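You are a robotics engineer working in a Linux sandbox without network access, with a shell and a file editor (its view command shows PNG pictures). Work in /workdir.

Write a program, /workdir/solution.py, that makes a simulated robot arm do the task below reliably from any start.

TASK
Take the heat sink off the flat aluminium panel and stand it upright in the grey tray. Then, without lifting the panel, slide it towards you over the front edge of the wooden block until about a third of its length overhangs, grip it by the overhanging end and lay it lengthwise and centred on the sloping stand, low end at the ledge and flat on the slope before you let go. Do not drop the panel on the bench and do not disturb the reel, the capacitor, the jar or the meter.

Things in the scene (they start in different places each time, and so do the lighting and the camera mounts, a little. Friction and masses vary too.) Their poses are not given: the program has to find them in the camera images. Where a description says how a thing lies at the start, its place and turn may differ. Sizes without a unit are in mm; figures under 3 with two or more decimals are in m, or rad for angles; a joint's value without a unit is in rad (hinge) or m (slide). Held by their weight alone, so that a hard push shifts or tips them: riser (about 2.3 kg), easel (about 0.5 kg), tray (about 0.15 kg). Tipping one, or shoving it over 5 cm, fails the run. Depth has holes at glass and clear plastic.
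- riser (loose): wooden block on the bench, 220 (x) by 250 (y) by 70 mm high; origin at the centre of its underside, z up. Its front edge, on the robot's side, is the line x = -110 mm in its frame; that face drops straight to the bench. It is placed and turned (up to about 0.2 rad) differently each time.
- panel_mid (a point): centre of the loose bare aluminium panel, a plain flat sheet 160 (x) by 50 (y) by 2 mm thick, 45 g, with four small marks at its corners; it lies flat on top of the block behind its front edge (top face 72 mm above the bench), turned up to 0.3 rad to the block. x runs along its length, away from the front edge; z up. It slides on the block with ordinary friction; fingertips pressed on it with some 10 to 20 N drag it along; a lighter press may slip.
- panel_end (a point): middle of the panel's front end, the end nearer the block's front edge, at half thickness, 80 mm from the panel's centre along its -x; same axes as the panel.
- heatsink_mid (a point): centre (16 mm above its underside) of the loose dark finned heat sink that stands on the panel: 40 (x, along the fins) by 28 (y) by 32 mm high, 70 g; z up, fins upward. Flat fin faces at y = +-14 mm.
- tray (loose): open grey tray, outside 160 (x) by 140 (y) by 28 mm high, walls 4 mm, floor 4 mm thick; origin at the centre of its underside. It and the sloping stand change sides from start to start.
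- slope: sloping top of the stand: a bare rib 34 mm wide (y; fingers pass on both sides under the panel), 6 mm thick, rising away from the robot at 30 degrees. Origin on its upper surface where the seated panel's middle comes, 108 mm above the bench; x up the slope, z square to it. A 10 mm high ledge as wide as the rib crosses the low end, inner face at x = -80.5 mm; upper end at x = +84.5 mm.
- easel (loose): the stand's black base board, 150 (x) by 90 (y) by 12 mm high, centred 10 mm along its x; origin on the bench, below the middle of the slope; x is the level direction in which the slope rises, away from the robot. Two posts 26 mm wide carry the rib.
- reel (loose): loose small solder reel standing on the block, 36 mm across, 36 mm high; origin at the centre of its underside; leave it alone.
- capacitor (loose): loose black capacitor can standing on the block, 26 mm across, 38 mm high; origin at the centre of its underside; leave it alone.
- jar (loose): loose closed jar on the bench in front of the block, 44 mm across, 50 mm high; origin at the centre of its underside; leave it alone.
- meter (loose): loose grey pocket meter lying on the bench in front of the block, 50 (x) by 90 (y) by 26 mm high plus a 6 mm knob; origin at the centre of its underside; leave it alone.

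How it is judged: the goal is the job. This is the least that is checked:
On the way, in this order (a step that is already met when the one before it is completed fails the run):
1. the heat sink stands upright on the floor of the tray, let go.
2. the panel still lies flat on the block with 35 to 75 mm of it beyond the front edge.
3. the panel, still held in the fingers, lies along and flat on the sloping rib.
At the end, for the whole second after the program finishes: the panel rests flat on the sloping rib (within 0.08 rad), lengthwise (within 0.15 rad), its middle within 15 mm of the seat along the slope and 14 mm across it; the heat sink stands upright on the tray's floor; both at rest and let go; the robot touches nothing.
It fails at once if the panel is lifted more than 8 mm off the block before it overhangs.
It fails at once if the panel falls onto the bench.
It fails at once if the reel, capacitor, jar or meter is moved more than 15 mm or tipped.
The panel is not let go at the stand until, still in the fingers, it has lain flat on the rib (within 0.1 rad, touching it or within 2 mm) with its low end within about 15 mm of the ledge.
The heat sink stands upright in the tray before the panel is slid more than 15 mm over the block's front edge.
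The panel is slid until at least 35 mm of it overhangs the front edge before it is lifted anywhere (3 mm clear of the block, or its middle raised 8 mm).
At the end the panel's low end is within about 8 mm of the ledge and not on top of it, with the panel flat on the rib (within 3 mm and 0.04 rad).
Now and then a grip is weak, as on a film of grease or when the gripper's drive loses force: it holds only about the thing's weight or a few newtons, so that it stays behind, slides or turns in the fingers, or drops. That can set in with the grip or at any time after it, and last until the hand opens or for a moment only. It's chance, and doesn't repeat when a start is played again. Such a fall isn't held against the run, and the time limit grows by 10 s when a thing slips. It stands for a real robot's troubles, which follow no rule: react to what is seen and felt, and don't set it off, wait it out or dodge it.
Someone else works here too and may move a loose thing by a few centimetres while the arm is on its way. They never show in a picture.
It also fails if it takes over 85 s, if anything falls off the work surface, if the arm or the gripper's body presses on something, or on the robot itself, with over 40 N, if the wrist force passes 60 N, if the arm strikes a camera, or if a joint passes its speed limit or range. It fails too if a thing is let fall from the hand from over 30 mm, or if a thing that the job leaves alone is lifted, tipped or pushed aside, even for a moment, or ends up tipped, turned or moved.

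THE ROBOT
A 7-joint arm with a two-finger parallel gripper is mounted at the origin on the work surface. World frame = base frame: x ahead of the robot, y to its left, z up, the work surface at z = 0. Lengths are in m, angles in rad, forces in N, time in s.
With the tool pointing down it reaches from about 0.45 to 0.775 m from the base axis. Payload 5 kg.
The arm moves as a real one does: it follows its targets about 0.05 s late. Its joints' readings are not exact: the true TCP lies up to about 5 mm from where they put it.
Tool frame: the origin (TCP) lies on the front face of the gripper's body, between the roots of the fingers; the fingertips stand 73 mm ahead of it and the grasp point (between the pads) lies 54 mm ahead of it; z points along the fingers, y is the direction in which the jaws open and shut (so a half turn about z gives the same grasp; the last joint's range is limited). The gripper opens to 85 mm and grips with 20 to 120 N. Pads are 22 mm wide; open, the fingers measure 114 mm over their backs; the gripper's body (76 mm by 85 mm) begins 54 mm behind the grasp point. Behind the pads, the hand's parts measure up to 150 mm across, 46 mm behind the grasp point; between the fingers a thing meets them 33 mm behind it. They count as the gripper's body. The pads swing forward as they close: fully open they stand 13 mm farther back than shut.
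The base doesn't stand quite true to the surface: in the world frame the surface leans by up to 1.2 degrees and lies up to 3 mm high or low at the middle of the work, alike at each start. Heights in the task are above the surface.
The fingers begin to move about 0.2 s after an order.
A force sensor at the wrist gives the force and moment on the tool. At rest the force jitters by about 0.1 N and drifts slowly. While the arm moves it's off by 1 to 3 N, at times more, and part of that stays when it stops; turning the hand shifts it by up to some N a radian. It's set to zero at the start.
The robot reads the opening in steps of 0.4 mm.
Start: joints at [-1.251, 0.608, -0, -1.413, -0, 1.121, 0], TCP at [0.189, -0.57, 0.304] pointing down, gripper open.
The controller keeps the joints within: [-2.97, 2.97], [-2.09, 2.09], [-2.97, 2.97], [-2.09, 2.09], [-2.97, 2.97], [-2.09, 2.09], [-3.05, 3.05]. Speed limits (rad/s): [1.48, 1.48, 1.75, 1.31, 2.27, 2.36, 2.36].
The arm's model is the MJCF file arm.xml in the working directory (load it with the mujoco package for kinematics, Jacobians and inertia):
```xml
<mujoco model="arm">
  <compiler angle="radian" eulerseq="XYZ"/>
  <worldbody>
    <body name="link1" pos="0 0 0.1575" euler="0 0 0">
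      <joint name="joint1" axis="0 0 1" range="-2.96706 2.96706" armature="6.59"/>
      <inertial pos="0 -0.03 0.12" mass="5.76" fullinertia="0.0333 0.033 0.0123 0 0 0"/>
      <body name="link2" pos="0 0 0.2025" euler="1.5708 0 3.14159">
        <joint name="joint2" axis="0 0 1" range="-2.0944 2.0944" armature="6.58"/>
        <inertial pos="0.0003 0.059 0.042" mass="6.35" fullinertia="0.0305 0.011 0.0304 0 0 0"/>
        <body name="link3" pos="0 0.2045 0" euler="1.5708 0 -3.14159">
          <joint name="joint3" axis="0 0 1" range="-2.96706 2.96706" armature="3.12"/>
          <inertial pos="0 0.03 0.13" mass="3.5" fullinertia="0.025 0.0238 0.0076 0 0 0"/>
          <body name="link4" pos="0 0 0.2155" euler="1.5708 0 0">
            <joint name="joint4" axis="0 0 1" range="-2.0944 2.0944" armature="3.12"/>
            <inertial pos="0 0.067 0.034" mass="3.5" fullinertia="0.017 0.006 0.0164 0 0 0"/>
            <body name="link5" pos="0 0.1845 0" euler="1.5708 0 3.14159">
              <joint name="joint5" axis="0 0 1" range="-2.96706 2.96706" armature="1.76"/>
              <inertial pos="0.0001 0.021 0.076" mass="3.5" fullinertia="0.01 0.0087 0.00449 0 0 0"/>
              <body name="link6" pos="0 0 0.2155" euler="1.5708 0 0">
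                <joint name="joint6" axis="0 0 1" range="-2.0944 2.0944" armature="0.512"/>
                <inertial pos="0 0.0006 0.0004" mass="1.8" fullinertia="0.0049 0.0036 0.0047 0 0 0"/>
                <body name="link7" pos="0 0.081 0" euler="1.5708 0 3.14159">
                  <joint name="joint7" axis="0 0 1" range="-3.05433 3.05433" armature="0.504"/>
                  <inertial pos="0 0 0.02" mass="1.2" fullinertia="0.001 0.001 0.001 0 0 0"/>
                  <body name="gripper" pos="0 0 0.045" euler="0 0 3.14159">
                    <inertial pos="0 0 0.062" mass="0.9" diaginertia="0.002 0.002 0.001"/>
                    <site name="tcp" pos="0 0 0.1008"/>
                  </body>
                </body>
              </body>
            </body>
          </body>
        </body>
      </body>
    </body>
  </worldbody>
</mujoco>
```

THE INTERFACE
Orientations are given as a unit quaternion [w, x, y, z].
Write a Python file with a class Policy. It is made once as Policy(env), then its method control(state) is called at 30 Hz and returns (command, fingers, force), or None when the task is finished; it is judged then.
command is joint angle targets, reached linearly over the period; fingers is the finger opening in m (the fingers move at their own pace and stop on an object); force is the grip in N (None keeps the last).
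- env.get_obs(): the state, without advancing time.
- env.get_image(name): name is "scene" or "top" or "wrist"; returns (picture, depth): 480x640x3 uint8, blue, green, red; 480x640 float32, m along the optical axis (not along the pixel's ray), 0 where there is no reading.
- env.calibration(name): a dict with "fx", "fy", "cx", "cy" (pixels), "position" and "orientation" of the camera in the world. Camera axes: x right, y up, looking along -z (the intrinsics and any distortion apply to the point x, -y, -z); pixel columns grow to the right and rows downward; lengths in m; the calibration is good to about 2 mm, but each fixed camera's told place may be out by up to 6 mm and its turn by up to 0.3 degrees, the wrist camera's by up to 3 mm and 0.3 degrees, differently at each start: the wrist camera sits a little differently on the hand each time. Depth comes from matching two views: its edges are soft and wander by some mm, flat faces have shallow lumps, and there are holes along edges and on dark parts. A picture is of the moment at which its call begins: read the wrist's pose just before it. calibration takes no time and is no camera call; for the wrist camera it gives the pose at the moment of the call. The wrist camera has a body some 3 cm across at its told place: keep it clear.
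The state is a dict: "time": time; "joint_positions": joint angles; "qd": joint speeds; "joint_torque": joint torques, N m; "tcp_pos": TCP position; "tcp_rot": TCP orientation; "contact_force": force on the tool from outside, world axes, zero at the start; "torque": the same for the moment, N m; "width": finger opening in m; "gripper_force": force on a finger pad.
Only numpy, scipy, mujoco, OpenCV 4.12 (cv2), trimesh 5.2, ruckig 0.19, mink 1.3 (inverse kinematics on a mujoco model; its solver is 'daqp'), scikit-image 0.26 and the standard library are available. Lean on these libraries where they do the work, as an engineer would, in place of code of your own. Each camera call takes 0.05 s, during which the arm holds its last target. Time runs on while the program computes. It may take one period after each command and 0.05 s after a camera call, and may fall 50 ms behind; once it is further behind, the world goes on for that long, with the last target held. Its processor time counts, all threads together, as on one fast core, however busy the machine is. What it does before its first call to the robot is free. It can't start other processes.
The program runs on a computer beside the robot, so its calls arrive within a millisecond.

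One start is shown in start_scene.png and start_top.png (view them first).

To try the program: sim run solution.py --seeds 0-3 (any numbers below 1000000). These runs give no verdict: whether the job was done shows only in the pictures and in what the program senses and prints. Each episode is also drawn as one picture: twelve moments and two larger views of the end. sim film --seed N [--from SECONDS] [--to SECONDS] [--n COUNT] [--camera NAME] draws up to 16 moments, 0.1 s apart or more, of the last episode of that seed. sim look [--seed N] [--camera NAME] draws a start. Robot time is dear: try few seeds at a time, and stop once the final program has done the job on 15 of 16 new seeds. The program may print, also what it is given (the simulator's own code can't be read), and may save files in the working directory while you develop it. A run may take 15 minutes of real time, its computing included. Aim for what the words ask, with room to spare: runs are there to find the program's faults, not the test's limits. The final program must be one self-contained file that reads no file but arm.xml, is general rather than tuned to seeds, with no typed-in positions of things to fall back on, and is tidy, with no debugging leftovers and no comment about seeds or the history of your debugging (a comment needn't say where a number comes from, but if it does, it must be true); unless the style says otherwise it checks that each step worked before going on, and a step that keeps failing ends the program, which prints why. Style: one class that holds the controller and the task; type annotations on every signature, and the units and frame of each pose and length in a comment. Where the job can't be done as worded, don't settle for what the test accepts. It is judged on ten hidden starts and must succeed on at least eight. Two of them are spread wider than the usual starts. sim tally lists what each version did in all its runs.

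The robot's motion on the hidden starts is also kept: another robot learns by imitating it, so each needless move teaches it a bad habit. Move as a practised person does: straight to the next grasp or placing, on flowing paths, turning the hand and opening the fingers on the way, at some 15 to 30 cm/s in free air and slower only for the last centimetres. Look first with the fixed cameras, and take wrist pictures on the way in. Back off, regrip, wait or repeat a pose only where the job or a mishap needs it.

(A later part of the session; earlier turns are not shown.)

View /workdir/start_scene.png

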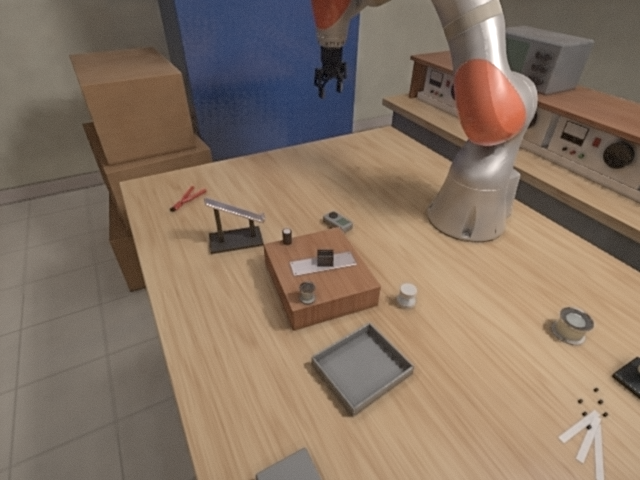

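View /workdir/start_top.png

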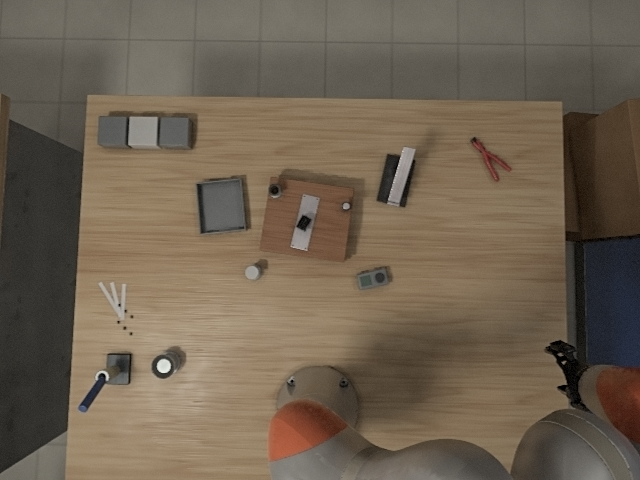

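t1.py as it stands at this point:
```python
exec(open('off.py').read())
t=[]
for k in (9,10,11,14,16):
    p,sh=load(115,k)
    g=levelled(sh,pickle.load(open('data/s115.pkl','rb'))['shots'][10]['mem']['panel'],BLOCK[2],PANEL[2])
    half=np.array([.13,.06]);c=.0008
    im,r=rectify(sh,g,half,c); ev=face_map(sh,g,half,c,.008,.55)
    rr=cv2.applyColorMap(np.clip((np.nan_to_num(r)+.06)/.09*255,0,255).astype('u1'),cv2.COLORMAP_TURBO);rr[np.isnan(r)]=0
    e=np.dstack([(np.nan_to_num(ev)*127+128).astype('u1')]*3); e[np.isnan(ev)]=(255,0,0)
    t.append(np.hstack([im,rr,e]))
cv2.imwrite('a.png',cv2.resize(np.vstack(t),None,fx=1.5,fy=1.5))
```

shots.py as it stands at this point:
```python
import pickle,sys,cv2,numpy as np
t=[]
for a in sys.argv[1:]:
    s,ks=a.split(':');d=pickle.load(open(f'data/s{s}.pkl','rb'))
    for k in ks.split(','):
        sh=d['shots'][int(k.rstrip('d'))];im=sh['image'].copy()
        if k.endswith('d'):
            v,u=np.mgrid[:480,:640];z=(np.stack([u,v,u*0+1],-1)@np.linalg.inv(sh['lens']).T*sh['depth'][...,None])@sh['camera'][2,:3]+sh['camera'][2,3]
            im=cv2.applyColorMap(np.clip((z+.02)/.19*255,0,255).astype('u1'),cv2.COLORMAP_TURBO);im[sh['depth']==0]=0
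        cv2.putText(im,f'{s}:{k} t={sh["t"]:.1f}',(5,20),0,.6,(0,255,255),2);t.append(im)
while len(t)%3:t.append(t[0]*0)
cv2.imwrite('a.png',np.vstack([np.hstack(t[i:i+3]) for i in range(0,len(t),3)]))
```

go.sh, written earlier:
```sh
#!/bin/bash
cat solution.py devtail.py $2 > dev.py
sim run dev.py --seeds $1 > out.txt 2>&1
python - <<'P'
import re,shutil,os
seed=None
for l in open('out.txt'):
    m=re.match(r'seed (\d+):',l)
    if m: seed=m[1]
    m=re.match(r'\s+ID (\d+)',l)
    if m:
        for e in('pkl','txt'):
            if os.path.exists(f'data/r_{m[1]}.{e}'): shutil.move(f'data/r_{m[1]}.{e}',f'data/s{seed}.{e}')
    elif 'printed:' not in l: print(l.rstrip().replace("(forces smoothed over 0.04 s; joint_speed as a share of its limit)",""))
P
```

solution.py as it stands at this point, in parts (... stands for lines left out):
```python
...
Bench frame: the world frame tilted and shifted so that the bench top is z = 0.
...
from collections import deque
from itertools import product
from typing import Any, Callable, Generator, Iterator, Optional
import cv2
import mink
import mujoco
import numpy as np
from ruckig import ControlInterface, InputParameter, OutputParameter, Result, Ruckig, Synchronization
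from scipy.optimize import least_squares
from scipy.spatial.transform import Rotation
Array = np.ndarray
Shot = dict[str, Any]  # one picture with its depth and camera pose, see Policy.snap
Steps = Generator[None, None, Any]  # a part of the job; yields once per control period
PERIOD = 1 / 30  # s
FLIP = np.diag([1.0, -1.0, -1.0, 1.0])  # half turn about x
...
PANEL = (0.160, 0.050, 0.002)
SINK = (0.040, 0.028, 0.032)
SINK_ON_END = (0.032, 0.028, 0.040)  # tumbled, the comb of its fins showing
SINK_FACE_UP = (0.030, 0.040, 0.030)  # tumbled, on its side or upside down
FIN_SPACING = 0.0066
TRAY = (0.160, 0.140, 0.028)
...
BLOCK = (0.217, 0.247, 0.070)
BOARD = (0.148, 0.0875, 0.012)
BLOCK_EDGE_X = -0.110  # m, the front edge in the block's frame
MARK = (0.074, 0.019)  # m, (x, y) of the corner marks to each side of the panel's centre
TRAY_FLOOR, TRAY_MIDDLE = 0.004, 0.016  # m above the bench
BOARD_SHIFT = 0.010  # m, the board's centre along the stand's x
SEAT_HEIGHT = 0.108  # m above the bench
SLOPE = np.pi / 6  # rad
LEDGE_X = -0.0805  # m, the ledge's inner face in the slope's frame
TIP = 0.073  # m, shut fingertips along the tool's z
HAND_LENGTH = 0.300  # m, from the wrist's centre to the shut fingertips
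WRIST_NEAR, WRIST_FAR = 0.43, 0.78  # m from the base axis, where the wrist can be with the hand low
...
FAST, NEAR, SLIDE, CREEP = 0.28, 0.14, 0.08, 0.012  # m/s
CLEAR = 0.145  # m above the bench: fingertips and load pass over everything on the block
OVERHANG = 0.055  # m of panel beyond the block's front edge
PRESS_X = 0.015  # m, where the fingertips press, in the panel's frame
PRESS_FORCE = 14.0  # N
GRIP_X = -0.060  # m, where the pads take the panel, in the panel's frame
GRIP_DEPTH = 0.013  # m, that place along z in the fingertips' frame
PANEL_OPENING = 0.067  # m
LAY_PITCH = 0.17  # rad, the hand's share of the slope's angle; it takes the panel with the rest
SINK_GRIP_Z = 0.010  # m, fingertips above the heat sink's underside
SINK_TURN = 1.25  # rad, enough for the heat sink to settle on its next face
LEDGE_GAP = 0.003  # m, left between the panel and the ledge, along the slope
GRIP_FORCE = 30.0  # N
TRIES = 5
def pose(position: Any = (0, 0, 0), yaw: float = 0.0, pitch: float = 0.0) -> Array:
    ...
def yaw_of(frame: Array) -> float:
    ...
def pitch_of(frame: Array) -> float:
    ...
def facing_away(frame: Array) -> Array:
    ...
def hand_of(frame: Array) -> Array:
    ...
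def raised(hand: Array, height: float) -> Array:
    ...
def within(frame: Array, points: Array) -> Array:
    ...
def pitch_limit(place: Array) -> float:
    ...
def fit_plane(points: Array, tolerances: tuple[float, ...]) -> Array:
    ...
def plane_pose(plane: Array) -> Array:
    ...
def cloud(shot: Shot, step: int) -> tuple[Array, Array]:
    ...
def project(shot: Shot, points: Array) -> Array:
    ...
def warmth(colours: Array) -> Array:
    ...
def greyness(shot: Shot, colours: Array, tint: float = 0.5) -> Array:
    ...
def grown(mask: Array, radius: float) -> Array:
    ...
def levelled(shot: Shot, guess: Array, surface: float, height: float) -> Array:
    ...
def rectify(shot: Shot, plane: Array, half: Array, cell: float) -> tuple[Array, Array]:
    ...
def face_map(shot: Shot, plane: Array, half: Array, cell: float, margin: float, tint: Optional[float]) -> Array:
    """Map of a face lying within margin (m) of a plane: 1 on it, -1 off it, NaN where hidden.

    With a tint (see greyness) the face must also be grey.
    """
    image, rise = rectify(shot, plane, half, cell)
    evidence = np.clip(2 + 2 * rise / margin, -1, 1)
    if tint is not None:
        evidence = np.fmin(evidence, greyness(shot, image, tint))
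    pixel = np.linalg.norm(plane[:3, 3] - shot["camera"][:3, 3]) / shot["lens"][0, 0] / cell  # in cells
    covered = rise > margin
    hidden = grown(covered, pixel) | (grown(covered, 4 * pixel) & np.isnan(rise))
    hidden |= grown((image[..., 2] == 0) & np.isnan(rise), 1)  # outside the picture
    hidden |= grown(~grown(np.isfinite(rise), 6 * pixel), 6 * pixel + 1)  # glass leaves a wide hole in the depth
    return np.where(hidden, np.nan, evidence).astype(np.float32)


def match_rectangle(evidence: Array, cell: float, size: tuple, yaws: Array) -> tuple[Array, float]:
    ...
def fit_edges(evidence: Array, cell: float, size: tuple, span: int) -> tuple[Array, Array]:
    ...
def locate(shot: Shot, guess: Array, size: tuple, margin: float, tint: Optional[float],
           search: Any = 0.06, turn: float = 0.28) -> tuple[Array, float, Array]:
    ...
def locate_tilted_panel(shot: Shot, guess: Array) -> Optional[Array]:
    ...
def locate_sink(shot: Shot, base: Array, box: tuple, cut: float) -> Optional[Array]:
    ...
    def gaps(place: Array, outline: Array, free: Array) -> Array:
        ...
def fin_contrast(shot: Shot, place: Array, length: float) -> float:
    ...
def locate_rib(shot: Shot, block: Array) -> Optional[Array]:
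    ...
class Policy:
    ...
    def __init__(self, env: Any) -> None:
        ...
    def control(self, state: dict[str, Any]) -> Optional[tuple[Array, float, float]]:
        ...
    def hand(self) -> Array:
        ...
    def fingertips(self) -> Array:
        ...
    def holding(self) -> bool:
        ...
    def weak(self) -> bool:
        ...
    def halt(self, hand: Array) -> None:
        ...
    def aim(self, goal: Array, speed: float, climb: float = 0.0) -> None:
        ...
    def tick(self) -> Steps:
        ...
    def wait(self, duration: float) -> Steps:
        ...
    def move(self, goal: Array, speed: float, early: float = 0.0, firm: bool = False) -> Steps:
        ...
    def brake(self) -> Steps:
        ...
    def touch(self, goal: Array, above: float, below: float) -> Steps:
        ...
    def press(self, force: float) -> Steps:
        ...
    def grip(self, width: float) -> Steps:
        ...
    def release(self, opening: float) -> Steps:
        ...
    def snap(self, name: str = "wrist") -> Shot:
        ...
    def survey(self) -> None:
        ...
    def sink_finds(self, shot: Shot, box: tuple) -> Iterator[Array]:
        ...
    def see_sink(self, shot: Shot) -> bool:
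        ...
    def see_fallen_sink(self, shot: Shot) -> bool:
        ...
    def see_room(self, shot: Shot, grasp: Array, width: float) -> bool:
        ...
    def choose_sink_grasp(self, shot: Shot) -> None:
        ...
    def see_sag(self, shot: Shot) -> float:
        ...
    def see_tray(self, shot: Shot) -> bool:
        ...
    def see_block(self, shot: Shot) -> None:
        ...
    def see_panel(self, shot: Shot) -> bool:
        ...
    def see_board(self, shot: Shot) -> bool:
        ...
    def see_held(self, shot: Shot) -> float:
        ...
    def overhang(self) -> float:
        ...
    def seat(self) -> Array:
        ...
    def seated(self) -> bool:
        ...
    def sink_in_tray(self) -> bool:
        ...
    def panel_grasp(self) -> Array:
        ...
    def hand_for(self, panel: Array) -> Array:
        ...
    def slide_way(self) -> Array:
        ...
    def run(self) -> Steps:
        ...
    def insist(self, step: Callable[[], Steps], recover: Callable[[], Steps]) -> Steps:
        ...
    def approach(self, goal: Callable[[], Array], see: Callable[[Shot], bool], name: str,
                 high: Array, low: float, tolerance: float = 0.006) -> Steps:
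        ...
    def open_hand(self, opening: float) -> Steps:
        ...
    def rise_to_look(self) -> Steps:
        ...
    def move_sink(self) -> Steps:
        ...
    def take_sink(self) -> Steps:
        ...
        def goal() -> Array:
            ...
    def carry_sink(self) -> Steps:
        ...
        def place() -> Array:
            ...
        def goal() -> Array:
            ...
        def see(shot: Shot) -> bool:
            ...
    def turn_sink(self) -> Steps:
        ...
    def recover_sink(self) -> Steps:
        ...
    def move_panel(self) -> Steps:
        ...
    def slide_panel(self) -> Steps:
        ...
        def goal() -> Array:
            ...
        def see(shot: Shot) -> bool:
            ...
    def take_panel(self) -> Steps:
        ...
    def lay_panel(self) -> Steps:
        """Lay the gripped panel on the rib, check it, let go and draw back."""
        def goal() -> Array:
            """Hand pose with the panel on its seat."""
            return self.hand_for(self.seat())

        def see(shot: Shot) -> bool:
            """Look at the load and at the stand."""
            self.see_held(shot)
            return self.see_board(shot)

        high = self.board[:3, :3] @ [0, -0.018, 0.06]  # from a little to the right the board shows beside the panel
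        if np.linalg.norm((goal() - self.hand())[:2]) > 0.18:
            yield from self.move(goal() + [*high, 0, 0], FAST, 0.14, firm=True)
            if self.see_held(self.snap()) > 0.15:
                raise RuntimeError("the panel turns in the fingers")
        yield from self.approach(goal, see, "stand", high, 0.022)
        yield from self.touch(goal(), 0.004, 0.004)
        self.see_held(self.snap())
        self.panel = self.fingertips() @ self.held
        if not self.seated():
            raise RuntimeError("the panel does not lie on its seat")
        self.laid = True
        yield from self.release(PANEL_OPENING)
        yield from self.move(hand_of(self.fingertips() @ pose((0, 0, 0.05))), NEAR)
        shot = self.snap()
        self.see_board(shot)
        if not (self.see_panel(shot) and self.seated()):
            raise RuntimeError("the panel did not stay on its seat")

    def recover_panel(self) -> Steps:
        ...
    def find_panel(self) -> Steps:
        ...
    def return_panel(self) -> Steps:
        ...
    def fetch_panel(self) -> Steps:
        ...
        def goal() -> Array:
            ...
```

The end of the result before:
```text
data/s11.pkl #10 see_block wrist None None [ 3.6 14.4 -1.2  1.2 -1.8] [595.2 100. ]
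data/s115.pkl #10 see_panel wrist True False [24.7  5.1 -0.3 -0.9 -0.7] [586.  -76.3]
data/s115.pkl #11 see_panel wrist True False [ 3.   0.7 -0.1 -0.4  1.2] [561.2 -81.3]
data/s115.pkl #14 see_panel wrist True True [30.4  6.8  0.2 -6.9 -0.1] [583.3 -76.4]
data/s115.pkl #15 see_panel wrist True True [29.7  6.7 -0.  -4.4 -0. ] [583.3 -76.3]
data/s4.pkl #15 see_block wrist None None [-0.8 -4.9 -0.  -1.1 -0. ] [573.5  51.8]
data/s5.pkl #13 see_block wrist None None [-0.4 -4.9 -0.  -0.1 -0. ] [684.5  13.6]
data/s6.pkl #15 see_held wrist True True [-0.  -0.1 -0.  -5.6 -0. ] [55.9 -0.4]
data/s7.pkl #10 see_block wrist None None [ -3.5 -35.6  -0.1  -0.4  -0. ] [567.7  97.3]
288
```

```bash
cd /workdir && python - <<'P'
s=open('solution.py').read()
s=s.replace('''    hidden |= grown(~grown(np.isfinite(rise), 6 * pixel), 6 * pixel + 1)  # glass leaves a wide hole in the depth
''','')
old=s[s.index("    evidence = np.clip(2 + 2 * rise / margin"):s.index("    covered = rise > margin")]
new='''    pixel = np.linalg.norm(plane[:3, 3] - shot["camera"][:3, 3]) / shot["lens"][0, 0] / cell  # in cells
    evidence = np.clip(2 + 2 * rise / margin, -1, 1)
    evidence[~grown(evidence > 0, 3 * pixel + 1)] = -1  # a hole in the depth away from the face may be glass
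    if tint is not None:
        evidence = np.fmin(evidence, greyness(shot, image, tint))
'''
s=s.replace(old,new)
open('solution.py','w').write(s)
P
python reg.py; python t1.py
```

View /workdir/a.png

```text
data/s11.pkl #10 see_panel wrist True True [ 0.6 -0.  -0.  -0.4 -0. ] [509.1 105. ]
data/s115.pkl #10 see_panel wrist True True [21.4  4.9 -0.  -2.6 -0. ] [582.6 -76.5]
data/s115.pkl #11 see_panel wrist True True [25.3  5.7 -0.  -6.2 -0.1] [583.6 -76.4]
data/s115.pkl #14 see_panel wrist True True [30.4  6.8  0.2 -7.2 -0.1] [583.3 -76.4]
data/s115.pkl #15 see_panel wrist True True [29.9  6.8 -0.  -4.4 -0. ] [583.5 -76.3]
data/s115.pkl #16 see_panel wrist False True [  36.6    6.3   -0.6 -324.2  -45.5] [590.2 -76.7]
data/s115.pkl #16 see_panel wrist False True [  36.6    6.3   -0.6 -324.2  -45.5] [590.2 -76.7]
data/s2.pkl #13 see_panel wrist True True [ 0.7  0.1 -0.   0.7 -0. ] [524.8  56.6]
data/s4.pkl #15 see_panel wrist True True [ 1.   0.1 -0.  -0.4 -0. ] [489.6  78.8]
data/s6.pkl #10 see_panel wrist True True [ 0.9 -0.3 -0.  -0.3 -0. ] [497.4 123.7]
data/s6.pkl #14 see_held wrist True True [ 0.  -0.3 -0.  -6.5 -0. ] [55.6 -0.4]
data/s6.pkl #15 see_held wrist True True [ 0.  -0.2 -0.  -5.8 -0. ] [55.9 -0.5]
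data/s9.pkl #13 see_held wrist True True [ 0.5 -0.   0.2  0.7 -0. ] [55.6 -0.5]
288
```

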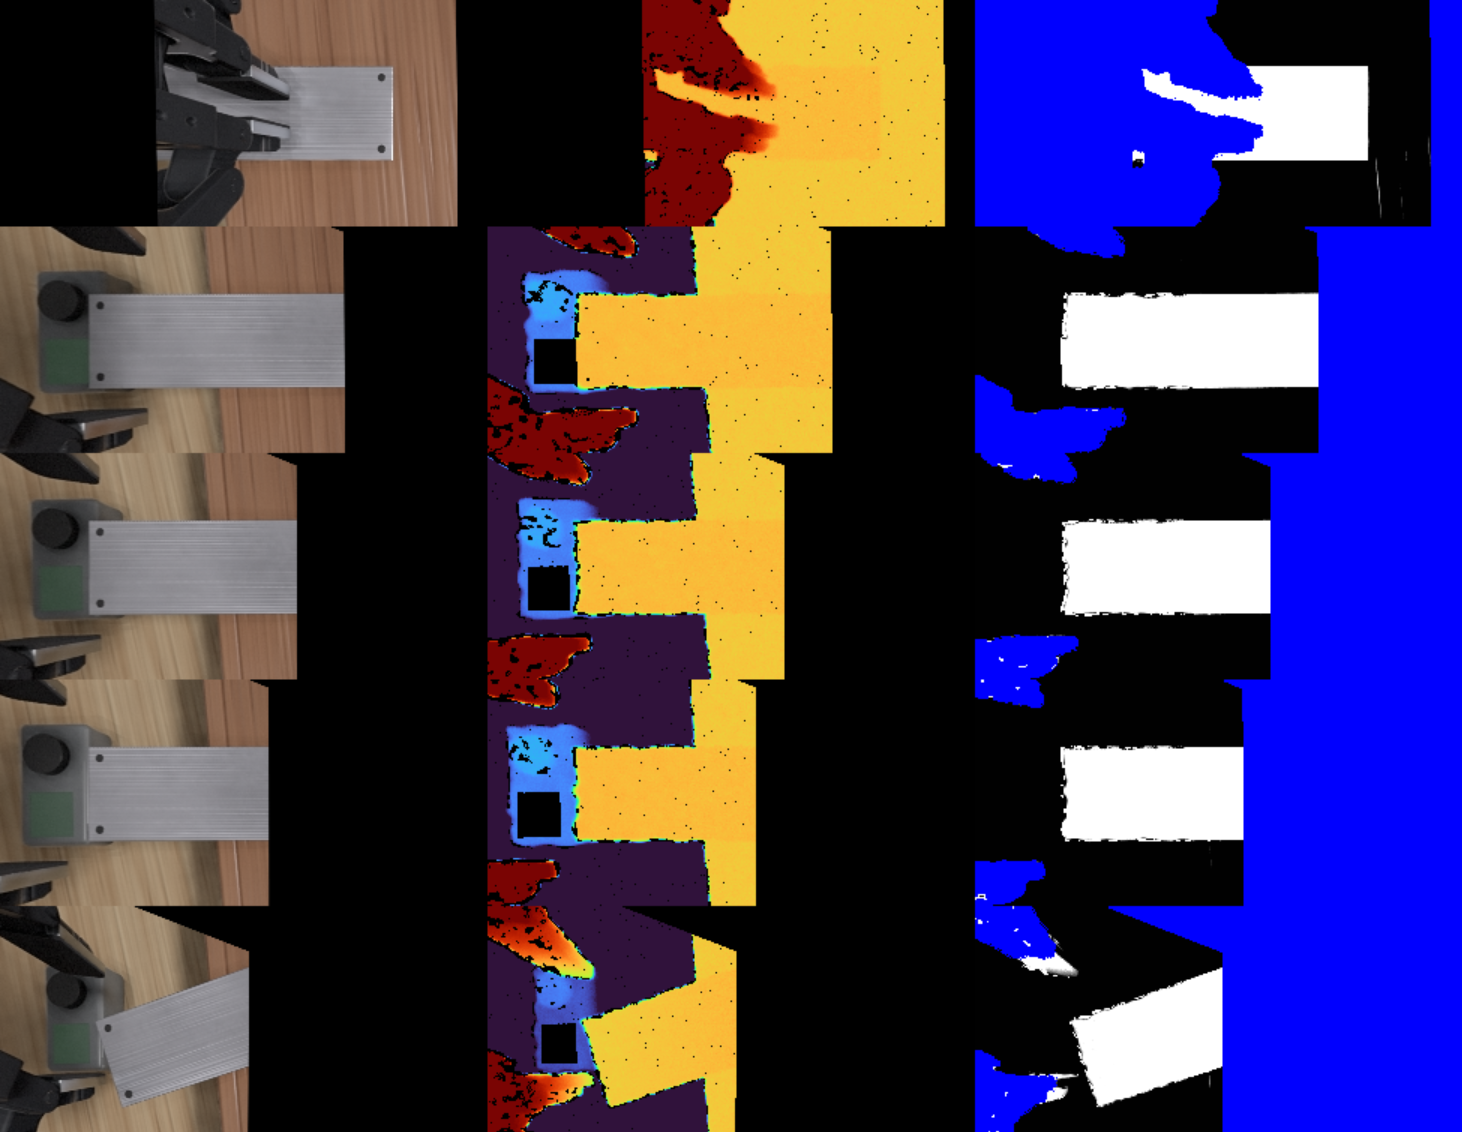

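```bash
cd /workdir && sim film --seed 106 --from 14.6 --to 20.6 --n 12 --camera wrist; sim run solution.py --seeds 115 | cut -c1-300;  sim run solution.py --seeds 105 | cut -c1-300; cp pics/part_*_106.png a.png
```

View /workdir/a.png

```text
picture: /workdir/pics/part_3_106.png
seed 115: ran (21.36 s, 0.07 s of it while the program computed)
  peaks (forces smoothed over 0.04 s; joint_speed as a share of its limit): {'wrist_N': 15.48, 'joint_speed': 0.49}
seed 115 drawn, picture: /workdir/pics/film_74_115.png
1 run
seed 105: ran (21.37 s, 0.09 s of it while the program computed)
  peaks (forces smoothed over 0.04 s; joint_speed as a share of its limit): {'wrist_N': 18.51, 'joint_speed': 0.42}; upsets: ['tray was moved 29 mm at 5.9 s']
seed 105 drawn, picture: /workdir/pics/film_75_105.png
1 run
```

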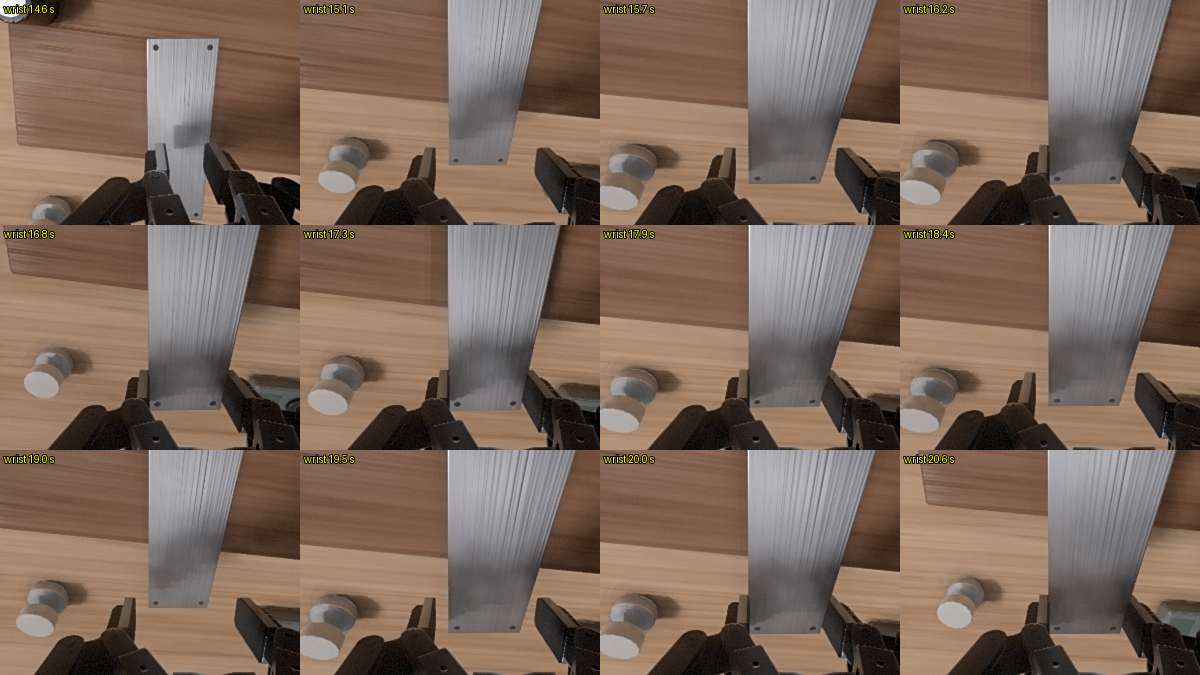

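```bash
cd /workdir && sim run solution.py --seeds 200-205 2>&1 | grep -v drawn | sed 's/(forces smoothed.*limit)//' | cut -c1-300
```

```text
seed 200: ran (22.54 s, 0.12 s of it while the program computed)
  peaks : {'wrist_N': 15.18, 'joint_speed': 0.49}
seed 201: ran (20.43 s, 0.15 s of it while the program computed)
  peaks : {'wrist_N': 24.61, 'joint_speed': 0.42}
seed 202: ran (20.6 s, 0.12 s of it while the program computed)
  peaks : {'wrist_N': 19.02, 'joint_speed': 0.43}
seed 203: ran (22.0 s, 0.12 s of it while the program computed)
  peaks : {'wrist_N': 16.38, 'joint_speed': 0.48}; upsets: ['tray was moved 23 mm at 6.5 s']
  printed:
    At 16.3 s: the grip is weak
seed 204: ran (21.15 s, 0.12 s of it while the program computed)
  peaks : {'wrist_N': 24.75, 'joint_speed': 0.49}
  printed:
    At 17.0 s: the stand is not in sight
seed 205: ran (21.98 s, 0.1 s of it while the program computed)
  peaks : {'wrist_N': 15.03, 'joint_speed': 0.55}; upsets: ['tray was moved 21 mm at 2.3 s']
6 run
```

```bash
cd /workdir && ./go.sh 204 && tail -20 data/s204.txt | cut -c1-170; grep -h see_board data/s{6,7,8,9,10,11,0,1,2,3,4,5,115}.txt | cut -c1-120 | awk '{print $2,$4,$(NF-3),$(NF-2),$(NF-1),$(NF-5)}' | head -50; python shots.py 204:12,13,13d
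```

View /workdir/a.png

```text
seed 204: ran (20.67 s, 0.09 s of it while the program computed)
  peaks : {'wrist_N': 25.06, 'joint_speed': 0.49}
seed 204 drawn, picture: /workdir/pics/film_82_204.png
1 run
13.47 #9 see_panel True (458.7 58.4 73.9 y-0.079 p-0.007) d[ 1.1 -0.1 -0.7] sc 0.50 seen [ 47. 133.] 11ms OH 53.9 
13.76 << slide_panel None w 14.0 gf 0.0 F [-0.1  0.3 -1.3] z 79.7 
13.76 >> take_panel
14.49 #10 see_panel True (458.4 58.9 74.3 y-0.078 p-0.007) d[-0.3  0.5  0.4] sc 0.77 seen [ 41. 260.] 16ms OH 54.3 
14.49 #10 see_block None (541.6 44.3 71.7 y-0.100 p-0.007) d[ -1.5 -14.7  -0.7] sc 0.23 seen [54.  0.] 11ms  
15.38 << grip None w 48.5 gf 31.4 F [-0.2 -0.   1.6] z 62.2 
15.81 #11 see_held 0.0074 (56.1 0.2 32.9 y-0.007 p0.346) d[-0.1  0.3 -1.2] sc 0.63 seen [ 35. 161.] 12ms  vs seat (-77.2 -213.7 44.9 y0.068 p-0.459)
15.81 << take_panel None w 48.5 gf 31.2 F [ 0.3 -0.5  0.1] z 95.4 
15.81 >> lay_panel
16.43 #12 see_held 0.0069 (56.1 0.2 32.9 y-0.009 p0.347) d[-0.  0.  0.] sc 0.61 seen [ 39. 152.] 12ms  vs seat (-24.6 -143.6 67.5 y0.036 p-0.235)
16.98 #13 see_held 0.0052 (56.1 0.2 32.9 y-0.009 p0.348) d[-0. -0.  0.] sc 0.62 seen [ 46. 158.] 8ms  vs seat (22.1 -30.6 54.2 y0.006 p-0.033)
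16.98 #13 see_board True (580.4 260.9 14.0 y-0.122 p-0.007) d[-9.1  7.4  2. ] sc 0.13 seen [ 12. 101.] 15ms  
17.43 #14 see_held 0.0054 (56.1 0.3 32.9 y-0.009 p0.348) d[ 0.   0.1 -0. ] sc 0.62 seen [ 44. 161.] 12ms  vs seat (21.0 -10.0 28.9 y-0.021 p0.004)
17.43 #14 see_board True (580.9 260.8 13.7 y-0.123 p-0.008) d[ 0.5 -0.1 -0.3] sc 0.27 seen [ 30. 146.] 15ms  
18.31 << touch True w 48.5 gf 31.6 F [-1.8 -0.6  4.7] z 70.4 goal 71.0
18.31 #15 see_held 0.0018 (56.0 0.3 33.1 y-0.005 p0.352) d[-0.1 -0.1  0.2] sc 0.65 seen [  0. 159.] 8ms  vs seat (-0.3 -0.3 -0.3 y-0.000 p0.003)
19.32 #16 see_board True (580.5 261.0 13.8 y-0.120 p-0.007) d[-0.4  0.2  0.1] sc 0.23 seen [ 15. 144.] 16ms  
19.32 #16 see_panel True (569.7 262.0 110.7 y-0.124 p0.517) d[-3.1  0.6 -1.6] sc 0.76 seen [ 17. 219.] 11ms OH -46.7 vs seat (-3.5 -0.3 -0.5 y-0.005 p0.000)
19.32 << lay_panel None w 67.1 gf 0.0 F [-0.3 -0.2  0.5] z 119.7 
19.32 << move_panel None w 67.1 gf 0.0 F [-0.3 -0.2  0.5] z 119.7 
#13 True seen [10. 60.] sc
#14 True [ 22. 142.] 0.27
#16 True [ 15. 146.] 0.23
#13 True seen [132. 145.] sc
#21 True [ 9. 146.] 0.15
#22 True [ 9. 146.] 0.25
#24 True [ 14. 146.] 0.23
#14 True [ 66. 162.] 0.40
#17 True seen [110. 144.] sc
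#20 True seen [112. 143.] sc
#23 True seen [113. 144.] sc
#13 True [ 14. 145.] 0.18
#14 True [ 22. 145.] 0.28
#16 True [ 20. 146.] 0.26
#15 True [ 36. 146.] 0.24
#16 True [ 9. 146.] 0.26
#18 True [ 14. 144.] 0.22
#13 True [ 17. 146.] 0.20
#15 True [ 74. 145.] 0.45
#16 True [ 29. 146.] 0.21
#17 True [ 22. 145.] 0.29
#19 True [ 15. 144.] 0.24
#16 True [ 6. 143.] 0.14
#17 True [ 17. 146.] 0.25
#19 True [ 15. 146.] 0.23
#16 True [ 14. 146.] 0.15
#17 True [ 14. 145.] 0.26
#19 True [ 14. 142.] 0.22
#18 True [ 14. 139.] 0.18
#19 True [ 20. 145.] 0.28
#21 True [ 15. 144.] 0.23
#16 True [ 26. 146.] 0.21
#17 True [ 28. 146.] 0.25
#19 True [ 15. 144.] 0.24
#16 False seen [0. 0.] sc
#17 False [ 0. 76.] 0.15
#21 True [ 30. 146.] 0.24
#22 True [ 9. 146.] 0.26
#24 True [ 15. 145.] 0.24
```

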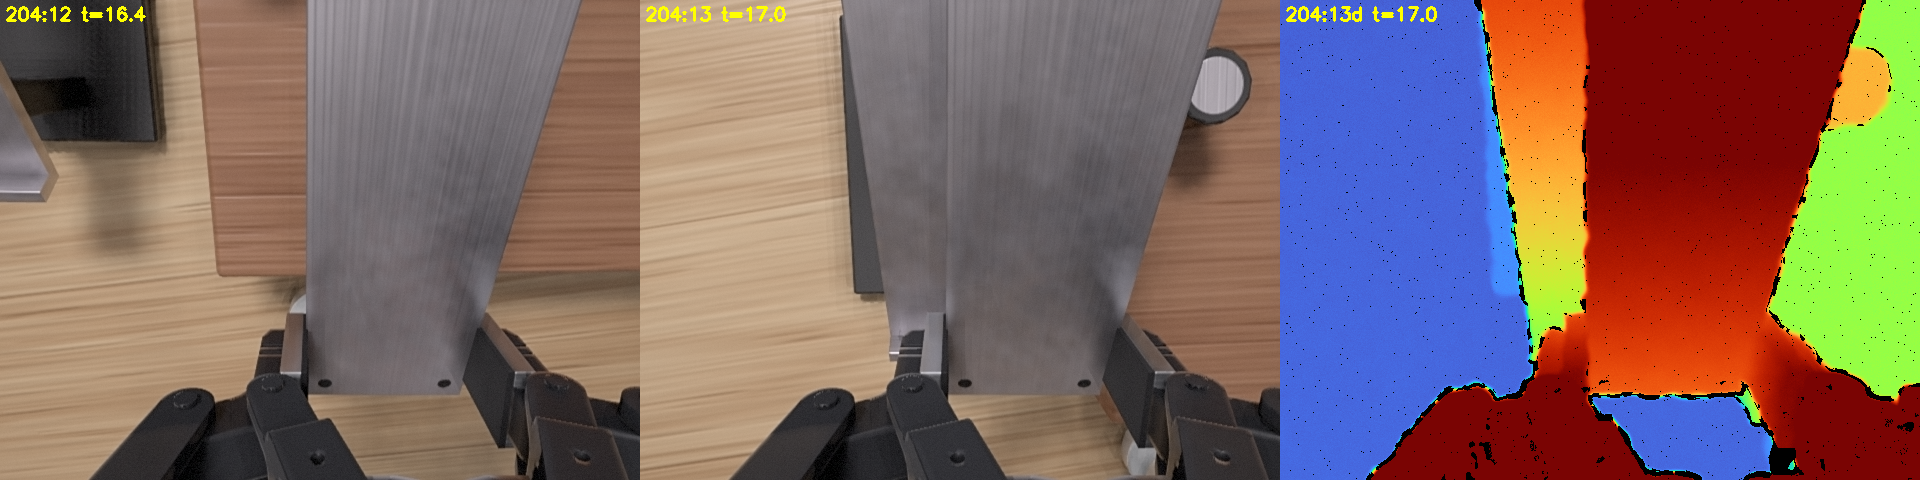

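```bash
cd /workdir && python - <<'P'
s=open('solution.py').read()
old=s[s.index("        high = self.board[:3, :3] @ [0, -0.018"):s.index("        if np.linalg.norm((goal() - self.hand())[:2]) > 0.18:")]
new='''        # From a little to the right the board shows beside the panel; the look comes just short of the aim.
        high = self.board[:3, :3] @ [0, -0.012 + np.copysign(0.008, goal()[1] - self.hand()[1]), 0.06]
'''
s=s.replace(old,new)
open('solution.py','w').write(s)
P
awk 'length>120' solution.py; sim run solution.py --seeds 300-305 2>&1 | grep -v drawn | sed 's/(forces smoothed.*limit)//' | cut -c1-300
```

```text
seed 300: ran (25.0 s, 0.12 s of it while the program computed)
  peaks : {'wrist_N': 21.53, 'joint_speed': 0.39}; upsets: ['tray was moved 15 mm at 5.9 s']
  printed:
    At 16.8 s: the grip is weak
seed 301: ran (22.67 s, 0.12 s of it while the program computed)
  peaks : {'wrist_N': 15.56, 'joint_speed': 0.51}; upsets: ['tray was moved 23 mm at 6.3 s']
seed 302: ran (21.25 s, 0.12 s of it while the program computed)
  peaks : {'wrist_N': 18.28, 'joint_speed': 0.42}; upsets: ['tray was moved 35 mm at 1.7 s']
seed 303: ran (22.82 s, 0.11 s of it while the program computed)
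  peaks : {'wrist_N': 17.71, 'joint_speed': 0.39}
seed 304: ran (25.14 s, 0.11 s of it while the program computed)
  peaks : {'wrist_N': 20.82, 'joint_speed': 0.56}
  printed:
    At 4.4 s: the grip is weak
seed 305: ran (21.52 s, 0.11 s of it while the program computed)
  peaks : {'wrist_N': 20.66, 'joint_speed': 0.5}; upsets: ['tray was moved 32 mm at 5.8 s']
6 run
```

```bash
cd /workdir && sim run solution.py --seeds 306-310 2>&1 | grep -v drawn | sed 's/(forces smoothed.*limit)//' | cut -c1-300
```

```text
seed 306: ran (21.09 s, 0.11 s of it while the program computed)
  peaks : {'wrist_N': 23.93, 'joint_speed': 0.42}; upsets: ['tray was moved 31 mm at 5.2 s']
seed 307: ran (21.27 s, 0.12 s of it while the program computed)
  peaks : {'wrist_N': 21.84, 'joint_speed': 0.49}
seed 308: ran (21.93 s, 0.08 s of it while the program computed)
  peaks : {'wrist_N': 19.01, 'joint_speed': 0.45}; upsets: ['tray was moved 21 mm at 6.1 s']
seed 309: ran (20.75 s, 0.1 s of it while the program computed)
  peaks : {'wrist_N': 24.41, 'joint_speed': 0.4}
seed 310: ran (24.47 s, 0.08 s of it while the program computed)
  peaks : {'wrist_N': 15.2, 'joint_speed': 0.44}
  printed:
    At 16.2 s: the grip is weak
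5 run
```

```bash
cd /workdir && sim run solution.py --seeds 311-315 2>&1 | grep -v drawn | sed 's/(forces smoothed.*limit)//' | cut -c1-300; python - <<'P'
import cv2,glob,numpy as np
t=[]
for s in range(300,316):
    f=sorted(glob.glob(f'pics/film_*_{s}.png'))[0]
    im=cv2.imread(f)[675:]
    w=cv2.resize(im[150:400,180:480],(240,200)); top=cv2.resize(im[110:310,720:1100],(380,200))
    c=np.hstack([w,top]); cv2.putText(c,str(s),(4,20),0,.7,(0,255,255),2); t.append(c)
t+= [t[0]*0]*2
cv2.imwrite('a.png',np.vstack([np.hstack(t[i:i+3]) for i in range(0,18,3)]))
P
sim tally | tail -7
```

View /workdir/a.png

```text
seed 311: ran (22.86 s, 0.11 s of it while the program computed)
  peaks : {'wrist_N': 15.77, 'joint_speed': 0.55}
seed 312: ran (24.42 s, 0.11 s of it while the program computed)
  peaks : {'wrist_N': 24.12, 'joint_speed': 0.44}; upsets: ['tray was moved 31 mm at 5.5 s']
  printed:
    At 15.5 s: the panel turns in the fingers
seed 313: ran (21.72 s, 0.11 s of it while the program computed)
  peaks : {'wrist_N': 20.23, 'joint_speed': 0.42}; upsets: ['tray was moved 16 mm at 5.4 s']
seed 314: ran (22.32 s, 0.11 s of it while the program computed)
  peaks : {'wrist_N': 17.73, 'joint_speed': 0.51}; upsets: ['tray was moved 18 mm at 6.3 s']
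seed 315: ran (21.34 s, 0.09 s of it while the program computed)
  peaks : {'wrist_N': 15.23, 'joint_speed': 0.47}
5 run
version 10, dev.py: 6 runs, on seeds 6-11; peak wrist force 26 N, highest fall 41 mm, largest shift of a thing to be left alone 0 mm
version 11, dev.py: 4 runs, on seeds 7-8,10-11; peak wrist force 26 N, highest fall 99 mm, largest shift of a thing to be left alone 0 mm
version 12, solution.py: 16 runs, on seeds 100-115; peak wrist force 22 N, highest fall 0 mm, largest shift of a thing to be left alone 0 mm
version 13, dev.py: 2 runs, on seeds 105,115; peak wrist force 19 N, highest fall 0 mm, largest shift of a thing to be left alone 0 mm
version 14, solution.py: 8 runs, on seeds 105,115,200-205; peak wrist force 25 N, highest fall 0 mm, largest shift of a thing to be left alone 0 mm
version 15, dev.py: 1 runs, on seeds 204; peak wrist force 25 N, highest fall 0 mm, largest shift of a thing to be left alone 0 mm
version 16, solution.py as it stands: 16 runs, on seeds 300-315; peak wrist force 24 N, highest fall 2 mm, largest shift of a thing to be left alone 0 mm
```

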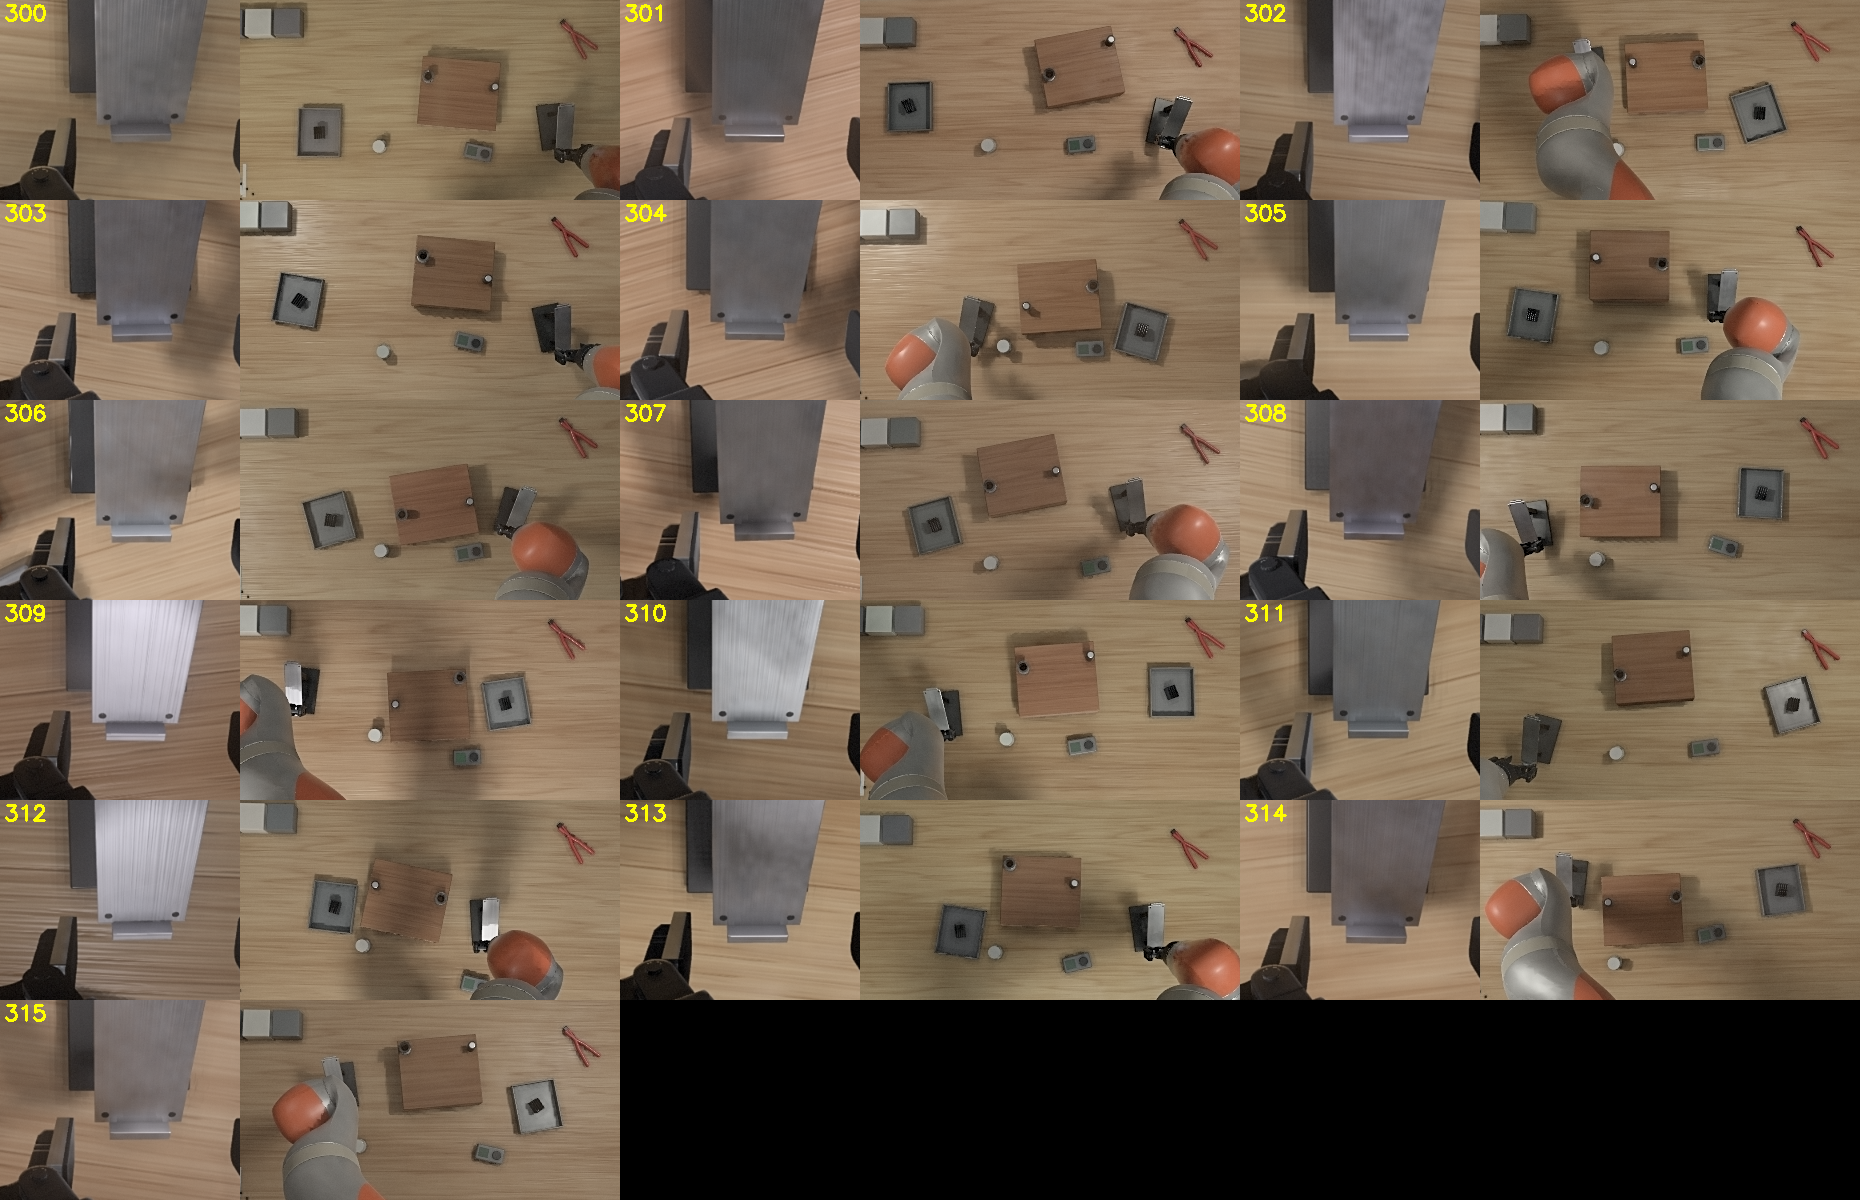

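```bash
cd /workdir && sim film --seed 312 --from 14.2 --to 19.7 --n 12 --camera wrist; cp pics/part_*_312.png a.png; grep -n -i "seed\|debug\|open(" solution.py; wc -l solution.py
```

View /workdir/a.png

```text
picture: /workdir/pics/part_4_312.png
1103 solution.py
```

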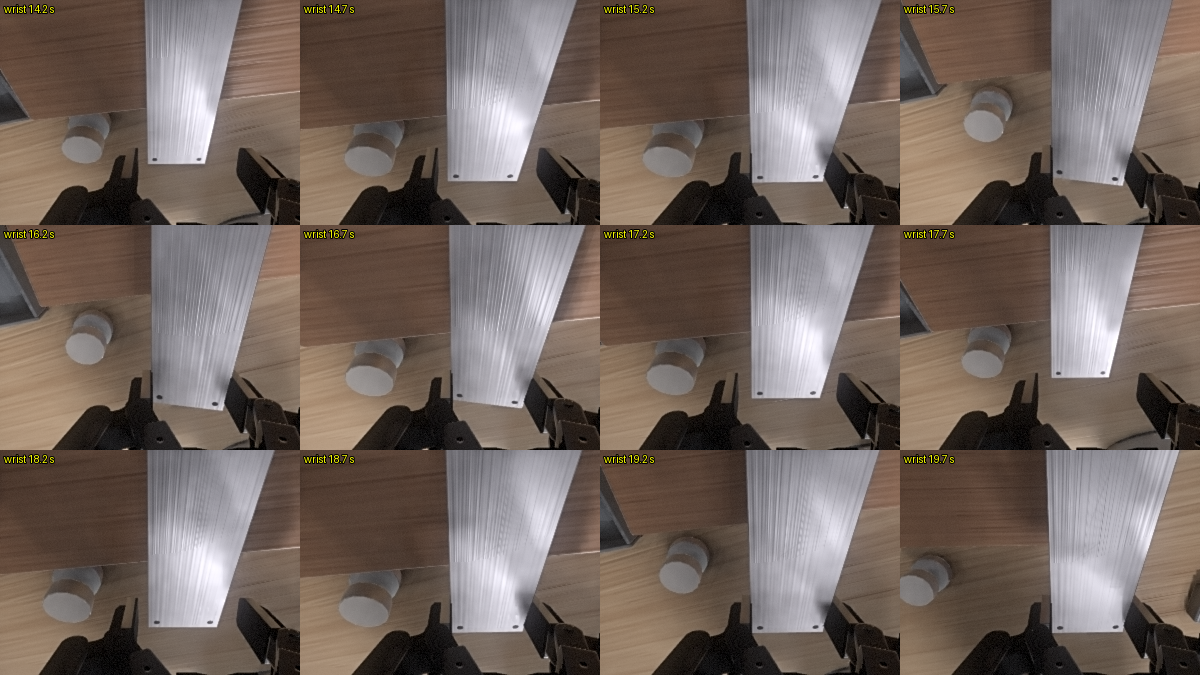

